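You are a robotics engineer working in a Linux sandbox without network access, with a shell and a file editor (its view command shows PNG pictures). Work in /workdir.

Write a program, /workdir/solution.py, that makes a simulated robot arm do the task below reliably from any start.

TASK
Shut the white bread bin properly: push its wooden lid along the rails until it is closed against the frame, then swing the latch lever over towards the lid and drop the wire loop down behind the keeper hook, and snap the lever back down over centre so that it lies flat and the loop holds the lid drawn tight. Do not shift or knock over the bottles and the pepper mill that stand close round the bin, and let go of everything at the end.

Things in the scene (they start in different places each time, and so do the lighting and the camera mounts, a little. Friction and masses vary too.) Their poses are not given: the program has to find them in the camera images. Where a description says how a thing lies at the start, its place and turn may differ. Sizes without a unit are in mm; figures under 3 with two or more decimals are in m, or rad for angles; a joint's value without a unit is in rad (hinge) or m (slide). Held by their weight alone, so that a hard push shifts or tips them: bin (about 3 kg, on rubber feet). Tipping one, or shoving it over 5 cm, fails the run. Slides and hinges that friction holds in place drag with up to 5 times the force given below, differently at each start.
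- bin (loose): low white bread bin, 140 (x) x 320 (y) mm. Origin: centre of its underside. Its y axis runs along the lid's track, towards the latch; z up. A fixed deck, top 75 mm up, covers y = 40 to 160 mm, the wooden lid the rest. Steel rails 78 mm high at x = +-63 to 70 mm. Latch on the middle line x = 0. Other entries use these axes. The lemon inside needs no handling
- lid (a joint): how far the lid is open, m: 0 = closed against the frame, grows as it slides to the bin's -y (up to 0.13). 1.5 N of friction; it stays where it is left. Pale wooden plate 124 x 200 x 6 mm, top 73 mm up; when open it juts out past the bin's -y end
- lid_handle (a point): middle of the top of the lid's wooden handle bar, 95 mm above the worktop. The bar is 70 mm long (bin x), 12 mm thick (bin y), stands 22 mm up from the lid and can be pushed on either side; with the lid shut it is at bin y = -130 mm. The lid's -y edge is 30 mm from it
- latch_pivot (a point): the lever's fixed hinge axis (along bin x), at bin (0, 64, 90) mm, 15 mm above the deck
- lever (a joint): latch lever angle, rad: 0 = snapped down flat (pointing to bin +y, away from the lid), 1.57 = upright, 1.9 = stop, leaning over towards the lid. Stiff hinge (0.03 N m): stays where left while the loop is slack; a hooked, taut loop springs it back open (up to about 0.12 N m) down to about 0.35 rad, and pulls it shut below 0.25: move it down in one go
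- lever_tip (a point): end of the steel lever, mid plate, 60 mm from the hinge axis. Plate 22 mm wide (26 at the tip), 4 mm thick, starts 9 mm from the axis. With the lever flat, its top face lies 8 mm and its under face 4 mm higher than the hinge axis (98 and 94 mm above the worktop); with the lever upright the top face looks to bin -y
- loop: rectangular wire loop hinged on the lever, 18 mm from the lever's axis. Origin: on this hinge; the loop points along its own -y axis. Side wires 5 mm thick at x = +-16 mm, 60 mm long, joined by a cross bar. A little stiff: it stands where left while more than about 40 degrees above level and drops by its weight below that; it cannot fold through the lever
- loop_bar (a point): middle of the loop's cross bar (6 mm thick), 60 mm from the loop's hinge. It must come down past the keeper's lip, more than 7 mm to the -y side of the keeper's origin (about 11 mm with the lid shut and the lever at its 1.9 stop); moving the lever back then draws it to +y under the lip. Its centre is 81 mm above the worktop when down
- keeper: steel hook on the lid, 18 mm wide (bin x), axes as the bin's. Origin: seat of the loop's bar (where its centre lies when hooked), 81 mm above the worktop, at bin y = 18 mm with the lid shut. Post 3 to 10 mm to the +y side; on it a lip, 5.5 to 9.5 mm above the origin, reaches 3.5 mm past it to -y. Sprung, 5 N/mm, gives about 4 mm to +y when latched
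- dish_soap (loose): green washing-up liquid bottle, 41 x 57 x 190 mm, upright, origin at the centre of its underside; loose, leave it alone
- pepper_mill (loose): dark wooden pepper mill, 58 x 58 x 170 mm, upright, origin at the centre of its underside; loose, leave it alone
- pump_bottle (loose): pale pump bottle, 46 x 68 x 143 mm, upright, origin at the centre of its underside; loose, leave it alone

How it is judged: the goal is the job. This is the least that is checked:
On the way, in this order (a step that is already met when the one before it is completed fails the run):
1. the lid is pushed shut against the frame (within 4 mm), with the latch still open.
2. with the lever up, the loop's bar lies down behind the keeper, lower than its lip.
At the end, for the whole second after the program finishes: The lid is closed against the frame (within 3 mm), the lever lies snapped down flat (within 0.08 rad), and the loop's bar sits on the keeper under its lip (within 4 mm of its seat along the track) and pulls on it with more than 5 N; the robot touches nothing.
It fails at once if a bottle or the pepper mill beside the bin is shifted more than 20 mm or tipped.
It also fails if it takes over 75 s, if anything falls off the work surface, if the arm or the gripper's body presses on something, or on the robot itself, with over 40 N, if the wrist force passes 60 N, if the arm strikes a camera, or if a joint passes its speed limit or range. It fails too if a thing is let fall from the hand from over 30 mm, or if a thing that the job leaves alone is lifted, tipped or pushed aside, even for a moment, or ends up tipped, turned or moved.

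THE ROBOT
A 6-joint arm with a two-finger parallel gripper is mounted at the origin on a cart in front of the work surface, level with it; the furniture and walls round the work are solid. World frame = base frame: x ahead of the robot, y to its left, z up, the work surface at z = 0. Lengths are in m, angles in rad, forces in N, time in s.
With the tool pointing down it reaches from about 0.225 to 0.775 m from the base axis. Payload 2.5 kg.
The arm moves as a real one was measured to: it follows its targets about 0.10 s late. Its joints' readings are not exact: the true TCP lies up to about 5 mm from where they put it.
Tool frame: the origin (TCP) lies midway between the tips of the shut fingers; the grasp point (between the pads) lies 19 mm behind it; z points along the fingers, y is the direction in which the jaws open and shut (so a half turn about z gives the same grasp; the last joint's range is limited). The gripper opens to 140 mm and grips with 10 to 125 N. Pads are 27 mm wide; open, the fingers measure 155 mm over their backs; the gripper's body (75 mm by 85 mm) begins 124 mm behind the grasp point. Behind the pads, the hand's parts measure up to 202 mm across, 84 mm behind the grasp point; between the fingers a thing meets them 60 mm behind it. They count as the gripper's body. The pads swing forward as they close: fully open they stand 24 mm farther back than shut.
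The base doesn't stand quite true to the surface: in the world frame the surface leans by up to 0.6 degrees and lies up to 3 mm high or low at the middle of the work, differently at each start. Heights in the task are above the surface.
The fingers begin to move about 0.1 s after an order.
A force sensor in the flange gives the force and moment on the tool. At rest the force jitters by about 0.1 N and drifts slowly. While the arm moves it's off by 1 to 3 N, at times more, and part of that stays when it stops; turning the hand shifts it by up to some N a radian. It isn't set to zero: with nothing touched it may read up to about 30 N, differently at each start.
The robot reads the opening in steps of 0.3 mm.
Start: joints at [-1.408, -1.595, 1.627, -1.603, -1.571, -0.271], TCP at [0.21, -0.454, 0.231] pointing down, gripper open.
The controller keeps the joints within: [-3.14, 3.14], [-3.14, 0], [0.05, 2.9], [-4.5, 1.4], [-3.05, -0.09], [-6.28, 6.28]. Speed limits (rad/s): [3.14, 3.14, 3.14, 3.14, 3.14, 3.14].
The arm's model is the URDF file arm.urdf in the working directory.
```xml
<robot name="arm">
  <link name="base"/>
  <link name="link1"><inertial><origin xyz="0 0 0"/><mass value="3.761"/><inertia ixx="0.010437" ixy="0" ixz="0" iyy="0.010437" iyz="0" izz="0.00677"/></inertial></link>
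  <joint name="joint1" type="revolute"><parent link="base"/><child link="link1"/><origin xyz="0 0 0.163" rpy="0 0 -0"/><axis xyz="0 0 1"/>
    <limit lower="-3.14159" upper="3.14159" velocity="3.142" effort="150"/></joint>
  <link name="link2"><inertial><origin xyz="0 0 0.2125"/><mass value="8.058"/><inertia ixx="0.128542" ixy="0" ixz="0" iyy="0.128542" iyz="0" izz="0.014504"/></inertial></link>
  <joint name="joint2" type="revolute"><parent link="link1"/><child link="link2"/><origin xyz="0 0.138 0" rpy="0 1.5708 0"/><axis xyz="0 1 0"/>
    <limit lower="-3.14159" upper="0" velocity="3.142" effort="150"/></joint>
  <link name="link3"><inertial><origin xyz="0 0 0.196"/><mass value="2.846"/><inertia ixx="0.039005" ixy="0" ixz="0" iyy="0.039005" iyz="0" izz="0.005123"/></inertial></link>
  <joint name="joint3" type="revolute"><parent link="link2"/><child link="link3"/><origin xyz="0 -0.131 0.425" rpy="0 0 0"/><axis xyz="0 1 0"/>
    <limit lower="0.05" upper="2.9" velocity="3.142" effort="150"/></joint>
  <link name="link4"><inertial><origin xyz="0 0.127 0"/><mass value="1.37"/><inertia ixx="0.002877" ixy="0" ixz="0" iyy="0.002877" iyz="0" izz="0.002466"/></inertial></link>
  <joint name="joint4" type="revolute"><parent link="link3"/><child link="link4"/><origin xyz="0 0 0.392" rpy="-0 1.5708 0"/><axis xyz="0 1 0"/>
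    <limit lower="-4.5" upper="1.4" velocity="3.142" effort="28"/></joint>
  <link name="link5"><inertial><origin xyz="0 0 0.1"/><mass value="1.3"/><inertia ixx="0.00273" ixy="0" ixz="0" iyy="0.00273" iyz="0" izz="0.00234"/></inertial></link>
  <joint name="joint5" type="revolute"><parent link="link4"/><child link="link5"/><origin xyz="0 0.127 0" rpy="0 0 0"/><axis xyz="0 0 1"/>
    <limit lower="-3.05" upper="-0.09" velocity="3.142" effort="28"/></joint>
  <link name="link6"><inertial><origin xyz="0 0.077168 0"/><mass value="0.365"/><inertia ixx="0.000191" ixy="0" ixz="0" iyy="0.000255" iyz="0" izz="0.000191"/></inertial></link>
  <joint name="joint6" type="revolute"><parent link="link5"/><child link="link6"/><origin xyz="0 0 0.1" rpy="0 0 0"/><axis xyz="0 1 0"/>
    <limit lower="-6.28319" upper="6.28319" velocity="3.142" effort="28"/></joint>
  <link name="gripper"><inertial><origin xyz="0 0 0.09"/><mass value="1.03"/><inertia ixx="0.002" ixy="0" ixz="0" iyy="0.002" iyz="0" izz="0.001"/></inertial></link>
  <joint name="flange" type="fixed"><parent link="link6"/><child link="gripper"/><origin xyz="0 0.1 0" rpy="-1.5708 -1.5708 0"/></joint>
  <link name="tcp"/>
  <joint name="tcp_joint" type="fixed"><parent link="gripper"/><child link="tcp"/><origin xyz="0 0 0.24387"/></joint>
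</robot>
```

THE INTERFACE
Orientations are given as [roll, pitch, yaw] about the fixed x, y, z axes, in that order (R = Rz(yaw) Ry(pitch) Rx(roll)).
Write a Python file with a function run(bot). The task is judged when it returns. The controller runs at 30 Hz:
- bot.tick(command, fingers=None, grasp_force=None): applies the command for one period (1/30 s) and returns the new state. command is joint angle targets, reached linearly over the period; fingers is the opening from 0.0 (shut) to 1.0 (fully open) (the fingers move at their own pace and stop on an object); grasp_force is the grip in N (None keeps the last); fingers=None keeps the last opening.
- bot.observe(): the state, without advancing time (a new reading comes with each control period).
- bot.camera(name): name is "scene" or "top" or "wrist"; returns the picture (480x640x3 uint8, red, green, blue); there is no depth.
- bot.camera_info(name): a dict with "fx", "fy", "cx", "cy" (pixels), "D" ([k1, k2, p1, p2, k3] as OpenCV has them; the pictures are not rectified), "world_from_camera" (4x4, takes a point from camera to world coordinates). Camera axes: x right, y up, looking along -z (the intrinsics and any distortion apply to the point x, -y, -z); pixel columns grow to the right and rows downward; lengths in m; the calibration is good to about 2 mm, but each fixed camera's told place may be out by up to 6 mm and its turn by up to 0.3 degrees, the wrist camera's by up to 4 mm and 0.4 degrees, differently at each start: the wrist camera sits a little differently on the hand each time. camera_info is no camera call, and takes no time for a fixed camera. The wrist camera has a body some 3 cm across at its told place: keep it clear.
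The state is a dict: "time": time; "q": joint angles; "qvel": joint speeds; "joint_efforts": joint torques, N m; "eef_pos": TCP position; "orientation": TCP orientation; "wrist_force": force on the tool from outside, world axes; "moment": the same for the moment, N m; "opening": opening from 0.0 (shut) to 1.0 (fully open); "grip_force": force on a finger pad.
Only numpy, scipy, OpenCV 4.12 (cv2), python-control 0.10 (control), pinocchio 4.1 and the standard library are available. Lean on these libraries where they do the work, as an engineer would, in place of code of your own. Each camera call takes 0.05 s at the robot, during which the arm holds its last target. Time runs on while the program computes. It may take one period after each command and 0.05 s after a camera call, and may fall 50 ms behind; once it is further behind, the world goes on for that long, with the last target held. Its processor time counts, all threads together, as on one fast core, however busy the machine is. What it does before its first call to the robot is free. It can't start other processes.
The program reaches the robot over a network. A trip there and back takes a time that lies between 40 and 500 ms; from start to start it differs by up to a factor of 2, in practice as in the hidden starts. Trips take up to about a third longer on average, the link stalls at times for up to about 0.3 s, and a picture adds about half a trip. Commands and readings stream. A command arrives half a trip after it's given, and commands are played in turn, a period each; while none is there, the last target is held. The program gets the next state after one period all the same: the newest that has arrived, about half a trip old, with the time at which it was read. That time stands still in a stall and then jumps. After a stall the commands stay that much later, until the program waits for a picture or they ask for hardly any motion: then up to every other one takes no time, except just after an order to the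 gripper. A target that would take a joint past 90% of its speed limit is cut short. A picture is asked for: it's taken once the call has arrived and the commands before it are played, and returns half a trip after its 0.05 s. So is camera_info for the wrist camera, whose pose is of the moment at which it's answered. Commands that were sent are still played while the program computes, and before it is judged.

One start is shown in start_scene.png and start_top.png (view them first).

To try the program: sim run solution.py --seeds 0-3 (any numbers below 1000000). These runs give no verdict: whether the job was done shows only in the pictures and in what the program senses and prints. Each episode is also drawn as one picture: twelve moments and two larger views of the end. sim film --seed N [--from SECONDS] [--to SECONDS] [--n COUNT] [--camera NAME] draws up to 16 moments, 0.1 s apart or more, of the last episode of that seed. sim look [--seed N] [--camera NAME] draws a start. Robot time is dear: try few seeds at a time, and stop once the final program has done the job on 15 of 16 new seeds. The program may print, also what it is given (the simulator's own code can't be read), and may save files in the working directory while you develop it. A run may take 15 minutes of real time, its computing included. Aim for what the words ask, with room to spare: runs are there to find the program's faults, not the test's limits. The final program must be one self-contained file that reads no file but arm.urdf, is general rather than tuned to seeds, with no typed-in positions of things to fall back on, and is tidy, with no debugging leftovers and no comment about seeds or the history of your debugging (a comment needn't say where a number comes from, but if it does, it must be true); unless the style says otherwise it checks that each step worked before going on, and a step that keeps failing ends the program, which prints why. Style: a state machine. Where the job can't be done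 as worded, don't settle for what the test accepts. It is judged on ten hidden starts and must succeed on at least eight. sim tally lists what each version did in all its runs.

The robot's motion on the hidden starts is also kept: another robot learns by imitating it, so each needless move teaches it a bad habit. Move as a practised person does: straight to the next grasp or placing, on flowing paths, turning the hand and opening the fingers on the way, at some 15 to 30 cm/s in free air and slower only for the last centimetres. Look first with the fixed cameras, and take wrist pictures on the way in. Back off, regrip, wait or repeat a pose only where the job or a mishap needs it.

View /workdir/start_scene.png

View /workdir/start_top.png

```bash
cd /workdir; ls -la; sim --help; sim run --help; sim look --help; sim film --help; nproc; python3 -V
```

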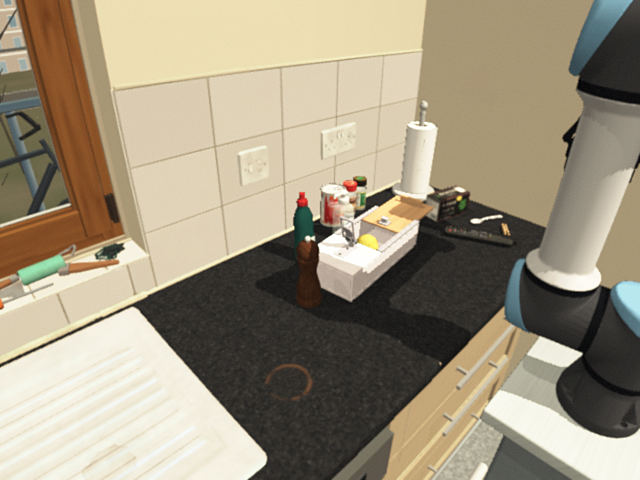

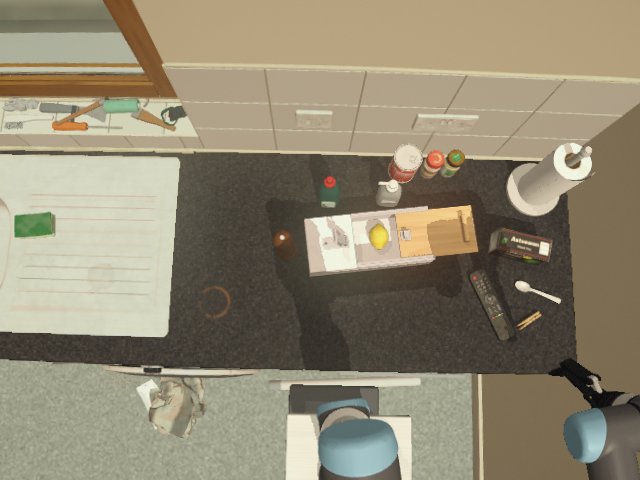

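```text
total 848
drwxr-xr-x  3 agent agent   4096 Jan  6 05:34 .
drwxr-xr-x 23 root  root    4096 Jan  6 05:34 ..
-rw-r--r--  1 agent agent   2854 Jan  1  1970 arm.urdf
drwxr-xr-x  2 agent agent   4096 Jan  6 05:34 pics
-rw-r--r--  1 agent agent 459868 Jan  1  1970 start_scene.png
-rw-r--r--  1 agent agent 387583 Jan  1  1970 start_top.png
usage: sim [-h] {run,look,film,tally} ...

positional arguments:
  {run,look,film,tally}

options:
  -h, --help            show this help message and exit
usage: sim run [-h] [--seeds SEEDS] [--film] program

positional arguments:
  program

options:
  -h, --help     show this help message and exit
  --seeds SEEDS
  --film
usage: sim look [-h] [--seed SEED] [--camera CAMERA]

options:
  -h, --help       show this help message and exit
  --seed SEED
  --camera CAMERA
usage: sim film [-h] [--seed SEED] [--from START] [--to STOP] [--n N]
                [--camera CAMERA]

options:
  -h, --help       show this help message and exit
  --seed SEED
  --from START
  --to STOP
  --n N
  --camera CAMERA
4
Python 3.13.15
```

```bash
cd /workdir; for s in 0 1 2 3 4 5 6 7; do sim look --seed $s --camera top; done; sim look --seed 0 --camera wrist; sim look --seed 0; ls pics; sim tally; python3 -c "import cv2,scipy,pinocchio;print('ok')"; python3 -c "import matplotlib"
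```

```text
picture: /workdir/pics/look_1.png
picture: /workdir/pics/look_2.png
picture: /workdir/pics/look_3.png
picture: /workdir/pics/look_4.png
picture: /workdir/pics/look_5.png
picture: /workdir/pics/look_6.png
picture: /workdir/pics/look_7.png
picture: /workdir/pics/look_8.png
picture: /workdir/pics/look_9.png
picture: /workdir/pics/look_10.png
look_1.png
look_10.png
look_2.png
look_3.png
look_4.png
look_5.png
look_6.png
look_7.png
look_8.png
look_9.png
no runs yet
ok
```

```bash
cd /workdir; python3 -c "
import cv2,numpy as np
im=[cv2.imread(f'pics/look_{i}.png') for i in range(1,11)]
print([i.shape for i in im])
c=[cv2.resize(i[100:380,200:600],None,fx=1.6,fy=1.6,interpolation=cv2.INTER_CUBIC) for i in im[:8]]
c.append(c[0]*0)
cv2.imwrite('m.png',np.vstack([np.hstack(c[i:i+3]) for i in (0,3,6)]))
"
```

View /workdir/m.png

View /workdir/pics/look_9.png

```text
[(480, 640, 3), (480, 640, 3), (480, 640, 3), (480, 640, 3), (480, 640, 3), (480, 640, 3), (480, 640, 3), (480, 640, 3), (480, 640, 3), (480, 640, 3)]
```

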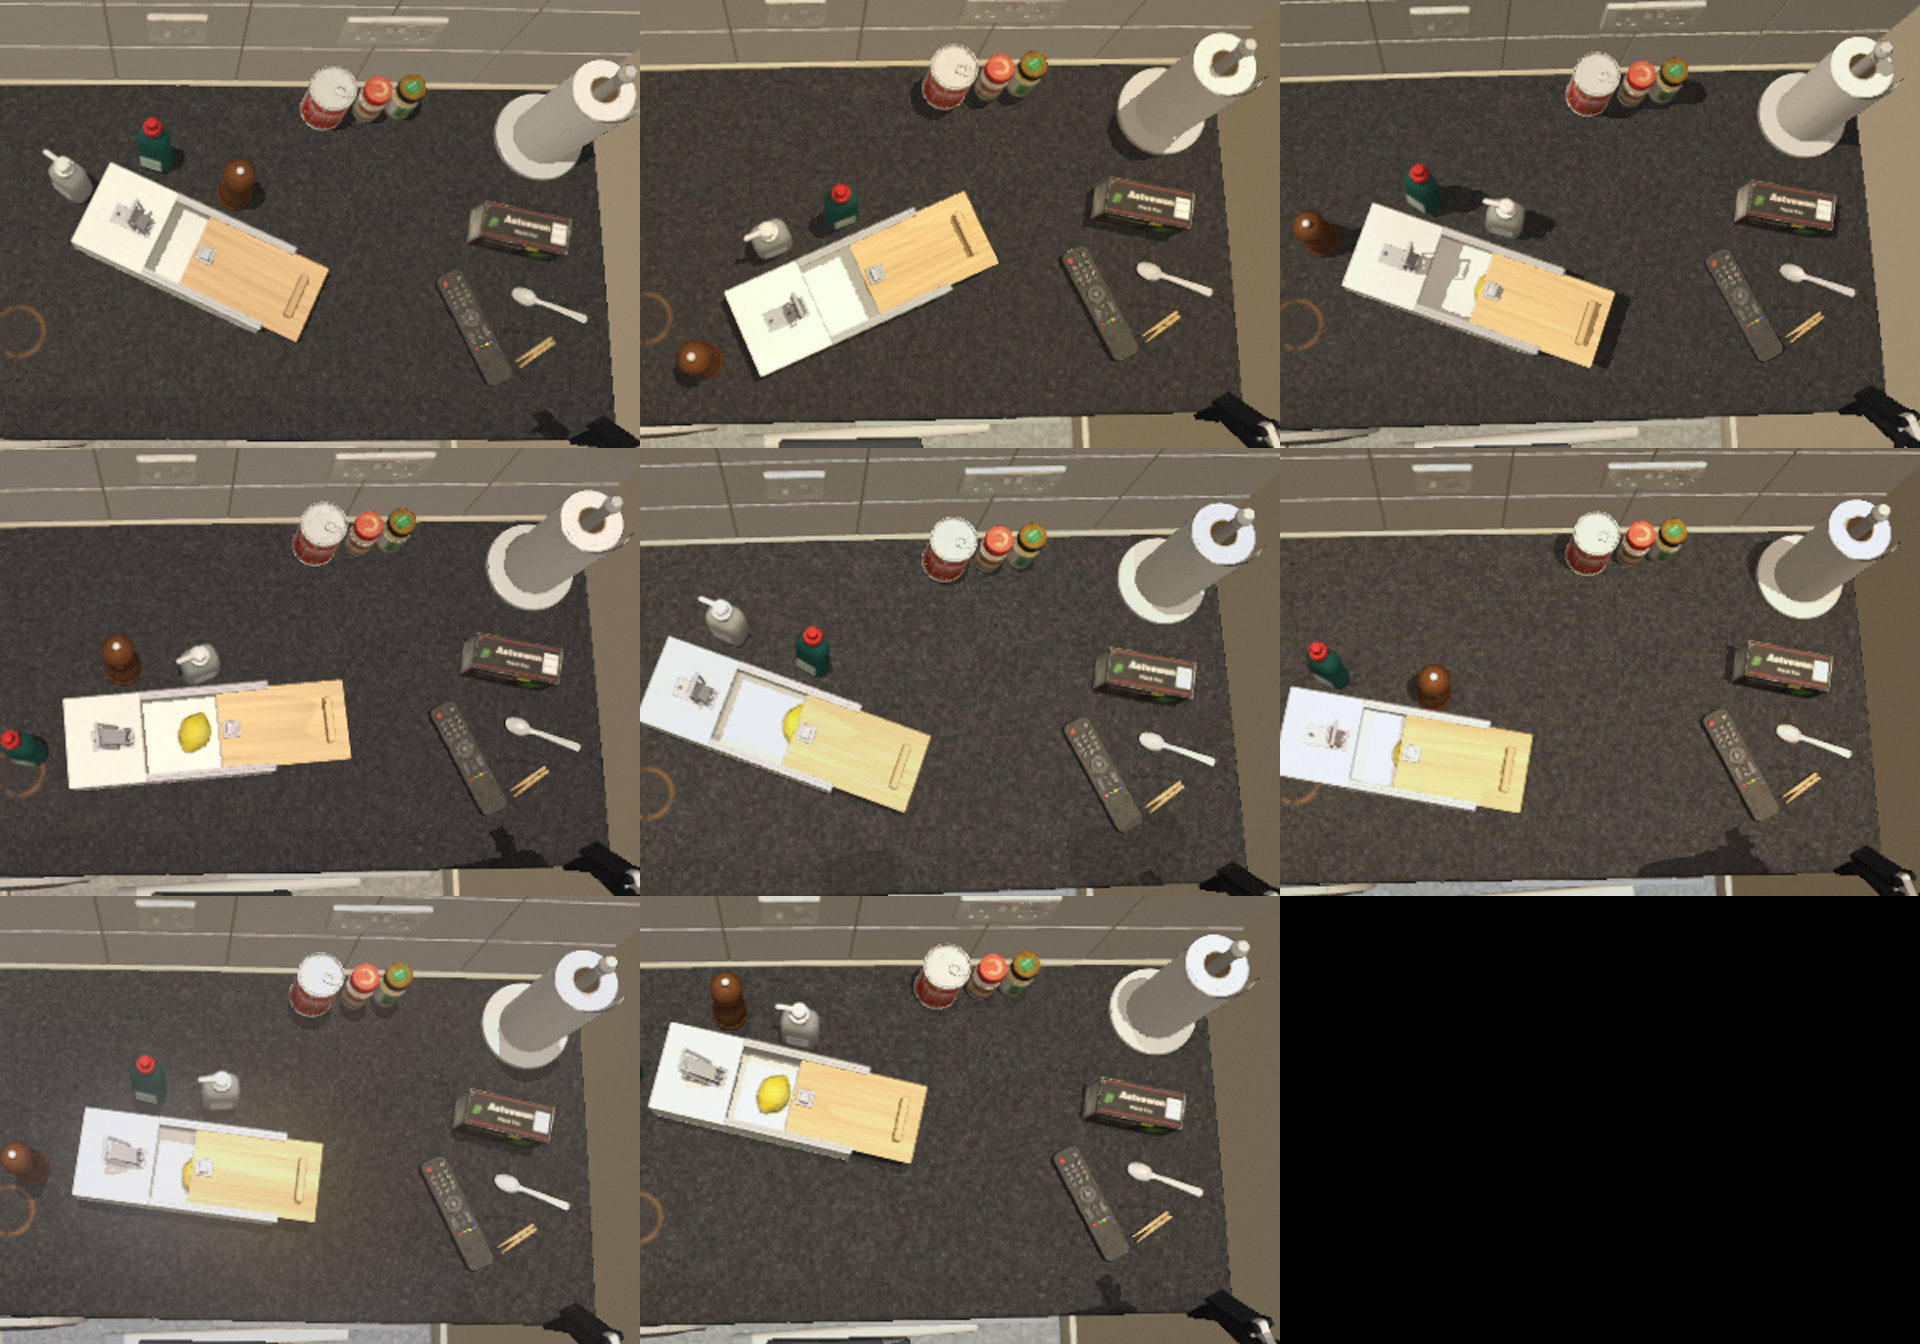

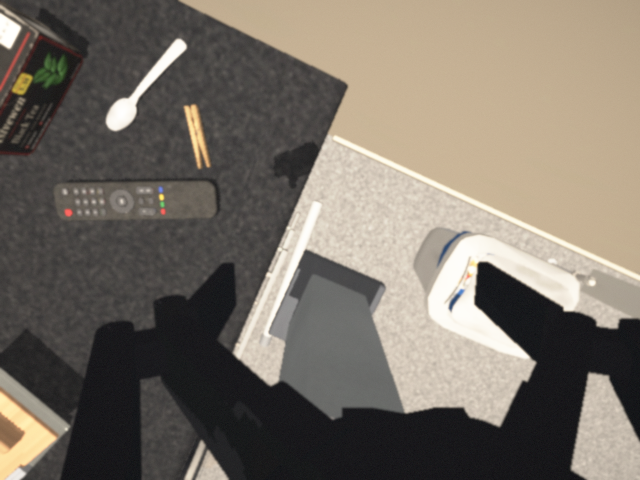

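```bash
cd /workdir; mkdir -p d; cat > p0.py <<'E'
import numpy as np, cv2, pickle, time, os
def run(bot):
    np.set_printoptions(precision=4,suppress=True)
    s=bot.observe(); print(s)
    out={'s':s}
    for n in ('top','scene','wrist'):
        i=bot.camera_info(n); print(n,i); out[n]=(bot.camera(n),i); print(bot.observe()['time'])
    for k in range(10):
        s=bot.tick(out['s']['q']); print(s['time'],s['wrist_force'],s['q'])
    pickle.dump(out,open('d/p0_%d.pkl'%len(os.listdir('d')),'wb'))
E
sim run p0.py --seeds 0; ls d pics
```

```text
seed 0: ran (2.06 s)
  peaks (forces smoothed over 0.04 s; joint_speed as a share of its limit): {'wrist_N': 0.03, 'joint_speed': 0.0}
  printed:
    {'time': 0.0, 'q': array([-1.4083, -1.5945,  1.6272, -1.6035, -1.5708, -0.2713]), 'qvel': array([ 0.0004, -0.0003, -0.0011, -0.0007, -0.0008, -0.0001]), 'joint_efforts': array([ -0.096 , -22.3806, -23.7051,  -2.6433,  -0.0062,   0.0035]), 'eef_pos': array([ 0.2102, -0.4537,  0.2312]), 'orientation': array([ 3.1416,  0.    , -1.137 ]), 'wrist_force': array([  9.768 ,  18.8854, -31.6402]), 'moment': array([ 0.5934, -0.0349,  0.163 ]), 'grip_force': 0.0, 'opening': 1.0006071428571426}
    top {'fx': 548.9178860168078, 'fy': 548.9178860168078, 'cx': 308.8469319791007, 'cy': 243.29682068601076, 'D': array([-0.0752,  0.    ,  0.    ,  0.    ,  0.    ]), 'world_from_camera': array([[ 0.0026,  0.9838, -0.1794,  0.3434],
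           [-1.    ,  0.002 , -0.0036,  0.1057],
           [-0.0032,  0.1794,  0.9838,  1.4161],
           [ 0.    ,  0.    ,  0.    ,  1.    ]])}
    0.1
    scene {'fx': 413.6241708048921, 'fy': 413.6241708048921, 'cx': 324.504674516196, 'cy': 236.45889591621008, 'D': array([-0.0863,  0.    ,  0.    ,  0.    ,  0.    ]), 'world_from_camera': array([[-0.7662,  0.3193, -0.5576,  0.0488],
           [-0.6421, -0.4159,  0.644 ,  0.6538],
           [-0.0263,  0.8515,  0.5237,  0.5864],
           [ 0.    ,  0.    ,  0.    ,  1.    ]])}
    0.2083
    wrist {'fx': 357.0366889517035, 'fy': 357.0366889517035, 'cx': 320.5258667347021, 'cy': 234.54293190377817, 'D': array([0.0164, 0.    , 0.    , 0.    , 0.    ]), 'world_from_camera': array([[-0.9067,  0.4122,  0.0897,  0.2559],
           [-0.4219, -0.8864, -0.1906, -0.5075],
           [ 0.0009, -0.2106,  0.9776,  0.4552],
           [ 0.    ,  0.    ,  0.    ,  1.    ]])}
    0.375
    0.4167 [  9.5505  18.8829 -31.7463] [-1.4083 -1.5945  1.6272 -1.6035 -1.5708 -0.2713]
    0.4417 [  9.4181  18.8691 -31.6045] [-1.4083 -1.5945  1.6272 -1.6035 -1.5708 -0.2713]
    0.4833 [  9.8242  18.621  -31.9474] [-1.4083 -1.5945  1.6272 -1.6035 -1.5708 -0.2713]
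    0.5083 [  9.7318  18.9255 -31.8525] [-1.4083 -1.5945  1.6272 -1.6035 -1.5708 -0.2713]
    0.5417 [  9.7203  18.925  -31.6697] [-1.4083 -1.5945  1.6272 -1.6035 -1.5708 -0.2713]
    0.575 [  9.8109  18.9431 -31.9201] [-1.4083 -1.5945  1.6272 -1.6035 -1.5708 -0.2713]
    0.6083 [  9.9297  18.9624 -31.4039] [-1.4083 -1.5945  1.6272 -1.6035 -1.5708 -0.2713]
    0.6417 [  9.6414  18.8998 -31.4874] [-1.4083 -1.5945  1.6272 -1.6035 -1.5708 -0.2713]
    0.6833 [  9.734   18.6939 -31.5328] [-1.4083 -1.5945  1.6272 -1.6035 -1.5708 -0.2713]
    0.7167 [  9.7838  18.9651 -31.6008] [-1.4083 -1.5945  1.6272 -1.6035 -1.5708 -0.2713]
seed 0 drawn, picture: /workdir/pics/film_1_0.png
1 run
d:
p0_0.pkl

pics:
film_1_0.png
look_1.png
look_10.png
look_2.png
look_3.png
look_4.png
look_5.png
look_6.png
look_7.png
look_8.png
look_9.png
```

```bash
cd /workdir; cat > p0.py <<'E'
import numpy as np, cv2, pickle, time, os
def run(bot):
    s=bot.observe()
    out={'s':s}; ts=[]
    for n in ('top','scene','wrist'):
        i=bot.camera_info(n); out[n]=(bot.camera(n),i); ts.append(bot.observe()['time'])
    print(ts)
    pickle.dump(out,open('d/p0_%d.pkl'%len(os.listdir('d')),'wb'))
E
for s in 1 2 3 4 5 6 7; do sim run p0.py --seeds $s | grep -v -e peaks -e drawn; done; ls d
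python3 -c "
import pickle,numpy as np,cv2
from scipy.spatial.transform import Rotation as R
np.set_printoptions(precision=4,suppress=True)
cs=[]
for k in range(8):
    o=pickle.load(open(f'd/p0_{k}.pkl','rb')); s=o['s']
    T=np.eye(4);T[:3,:3]=R.from_euler('xyz',s['orientation']).as_matrix();T[:3,3]=s['eef_pos']
    i=o['wrist'][1];C=np.linalg.inv(T)@i['world_from_camera']
    print(C[:3,3],R.from_matrix(C[:3,:3]).as_euler('xyz',degrees=True),i['fx'],i['cx'],i['cy'],i['D'][0],o['top'][1]['fx'])
    cs.append(cv2.resize(o['scene'][0][160:360,200:440,::-1],None,fx=2,fy=2,interpolation=cv2.INTER_CUBIC))
cv2.imwrite('m.png',np.vstack([np.hstack(cs[:4]),np.hstack(cs[4:])]))
"
```

View /workdir/m.png

```text
seed 1: ran (1.88 s)
  printed:
    [0.1333, 0.3, 0.55]
1 run
seed 2: ran (1.74 s)
  printed:
    [0.1083, 0.2333, 0.4167]
1 run
seed 3: ran (1.75 s)
  printed:
    [0.1083, 0.2417, 0.425]
1 run
seed 4: ran (1.7 s)
  printed:
    [0.1, 0.2167, 0.3833]
1 run
seed 5: ran (1.79 s)
  printed:
    [0.1167, 0.2583, 0.4667]
1 run
seed 6: ran (1.87 s)
  printed:
    [0.1333, 0.2917, 0.5333]
1 run
seed 7: ran (1.82 s)
  printed:
    [0.1167, 0.275, 0.4917]
1 run
p0_0.pkl
p0_1.pkl
p0_2.pkl
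p0_3.pkl
p0_4.pkl
p0_5.pkl
p0_6.pkl
p0_7.pkl
[ 0.068  -0.0189 -0.224 ] [167.8414   0.053   89.9036] 357.0366889517035 320.5258667347021 234.54293190377817 0.01639510813400339 548.9178860168078
[ 0.068  -0.0189 -0.224 ] [167.84     0.0526  89.9029] 357.0366889517035 320.5258667347021 234.54293190377817 0.01639510813400339 548.9178860168078
[ 0.068  -0.0189 -0.224 ] [167.8415   0.0523  89.9029] 357.0366889517035 320.5258667347021 234.54293190377817 0.01639510813400339 548.9178860168078
[ 0.068  -0.0189 -0.224 ] [167.8405   0.0535  89.9029] 357.0366889517035 320.5258667347021 234.54293190377817 0.01639510813400339 548.9178860168078
[ 0.068  -0.0189 -0.224 ] [167.8413   0.053   89.9029] 357.0366889517035 320.5258667347021 234.54293190377817 0.01639510813400339 548.9178860168078
[ 0.068  -0.0189 -0.224 ] [167.8398   0.0533  89.9036] 357.0366889517035 320.5258667347021 234.54293190377817 0.01639510813400339 548.9178860168078
[ 0.068  -0.0189 -0.224 ] [167.8402   0.052   89.9015] 357.0366889517035 320.5258667347021 234.54293190377817 0.01639510813400339 548.9178860168078
[ 0.068  -0.0189 -0.224 ] [167.84     0.0526  89.9029] 357.0366889517035 320.5258667347021 234.54293190377817 0.01639510813400339 548.9178860168078
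```

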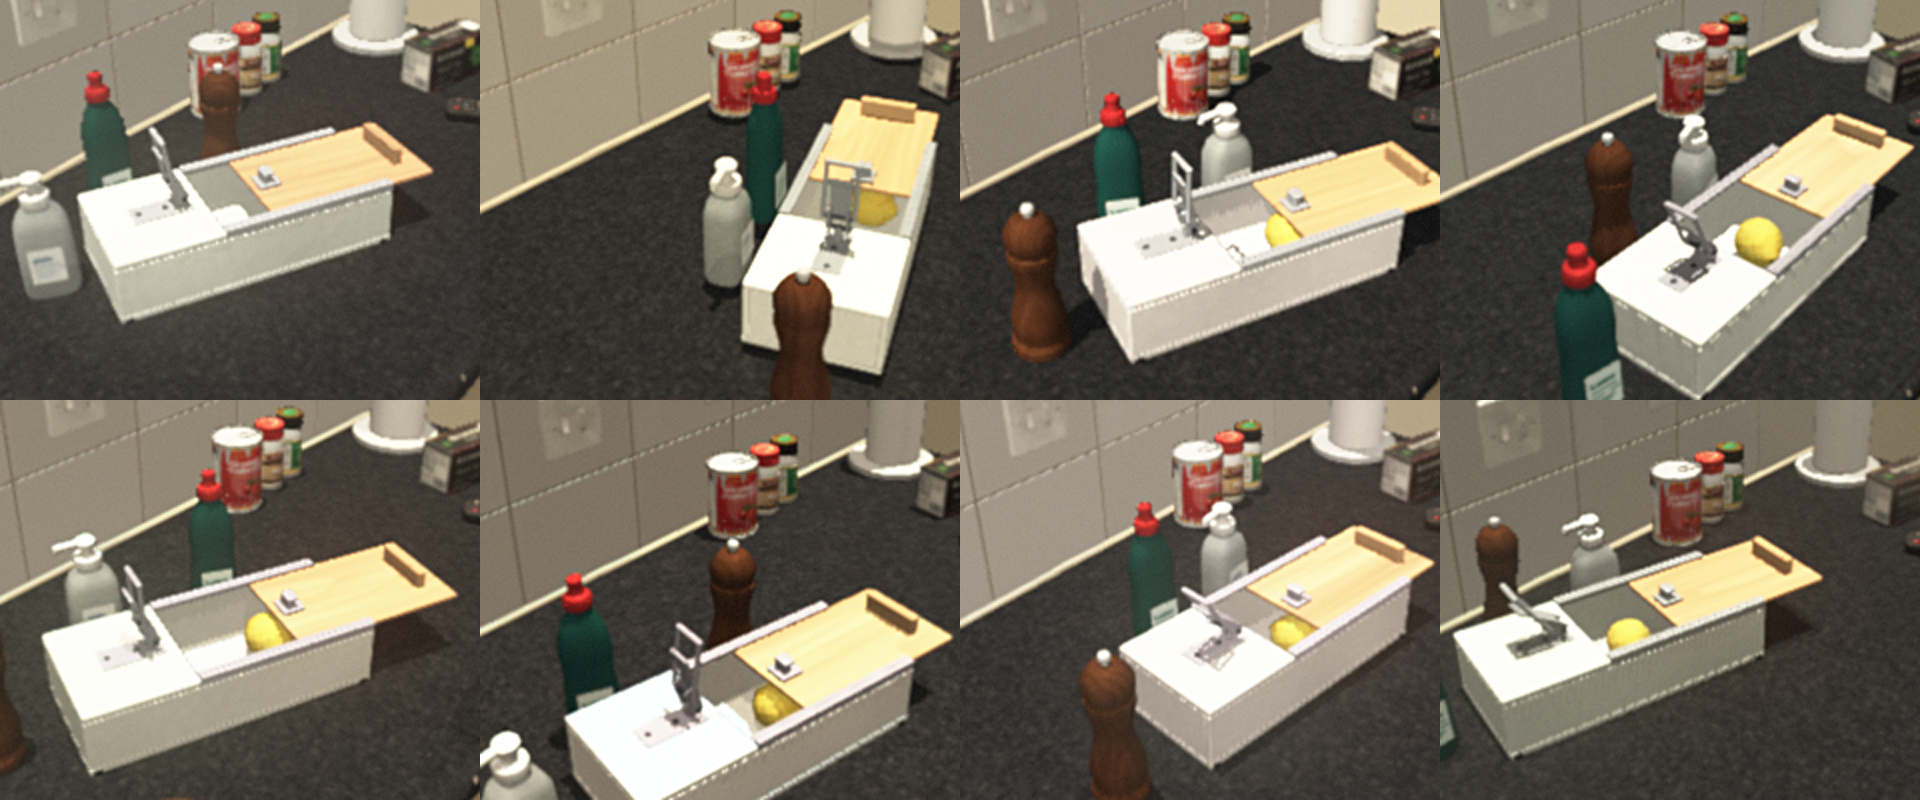

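```bash
cd /workdir; cat > base.py <<'E'
import cv2
import numpy as np
import pinocchio as pin
from scipy.ndimage import gaussian_filter1d, map_coordinates
from scipy.optimize import least_squares
from scipy.spatial.transform import Rotation, Slerp

cv2.setNumThreads(1)
DT = 1 / 30
MM = 1e-3


class Failure(Exception):
    pass


def transform(rotation, position):
    T = np.eye(4)
    T[:3, :3], T[:3, 3] = rotation, position
    return T


def rot_z(a):
    return Rotation.from_euler("z", a).as_matrix()


class View:
    def __init__(self, image, info, pose=None):
        self.image, self.info = image, info
        self.pose = np.array(info["world_from_camera"] if pose is None else pose)

    def project(self, points):
        p = (np.asarray(points) - self.pose[:3, 3]) @ self.pose[:3, :3]
        x, y = p[..., 0] / -p[..., 2], p[..., 1] / p[..., 2]
        k1, k2, p1, p2, k3 = self.info["D"]
        r2 = x * x + y * y
        s = 1 + r2 * (k1 + r2 * (k2 + r2 * k3))
        u = x * s + 2 * p1 * x * y + p2 * (r2 + 2 * x * x)
        v = y * s + p1 * (r2 + 2 * y * y) + 2 * p2 * x * y
        return np.stack([self.info["fx"] * u + self.info["cx"], self.info["fy"] * v + self.info["cy"]], -1)


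def sample(image, pixels):
    flat = pixels.reshape(-1, 2).astype(np.float32)
    n = len(flat)
    grid = np.zeros((-(-n // 1024) * 1024, 2), np.float32)
    grid[:n] = flat
    out = cv2.remap(image, grid.reshape(-1, 1024, 2), None, cv2.INTER_LINEAR, borderMode=cv2.BORDER_REPLICATE)
    return out.reshape(len(grid), -1)[:n].reshape(pixels.shape[:-1] + image.shape[2:])


class Bin:
    def __init__(self, origin, yaw, lid):
        self.origin, self.yaw, self.lid = np.array(origin, float), yaw, lid

    def world(self, p):
        return np.asarray(p) * MM @ rot_z(self.yaw).T + self.origin

    def local(self, p):
        return (np.asarray(p) - self.origin) @ rot_z(self.yaw) / MM


def coarse_bin(view):
    cell = 5.0
    xs, ys = np.arange(100, 900, cell), np.arange(-600, 600, cell)
    X, Y = np.meshgrid(xs, ys)
    plan = sample(cv2.GaussianBlur(view.image, (0, 0), 0.8), view.project(np.stack([X, Y, 0 * X + 74], -1) * MM)).astype(np.float32)
    top, low = plan.max(2), plan.min(2)
    saturation = (top - low) / (top + 1)
    bright = np.clip((top - 80) / 50, 0, 1)
    wood = bright * np.clip((saturation - 0.18) / 0.12, 0, 1) * (plan[..., 0] > plan[..., 2])
    white = bright - wood
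    centre = np.array([len(xs), len(ys)]) / 2
    best = (-np.inf,)
    for yaw in np.radians(np.arange(0, 360, 4)):
        pass
    return plan, wood, white
E
python3 -c "
from base import *
import pickle
r=[]
for k in range(8):
    o=pickle.load(open(f'd/p0_{k}.pkl','rb'))
    p,w,wh=coarse_bin(View(*o['top']))
    r.append(np.vstack([p[...,::-1],np.dstack([wh*255,wh*255,np.maximum(wh,w)*255])]))
cv2.imwrite('m.png',cv2.resize(np.hstack(r).astype(np.uint8),None,fx=1.5,fy=1.5))
"
```

View /workdir/m.png

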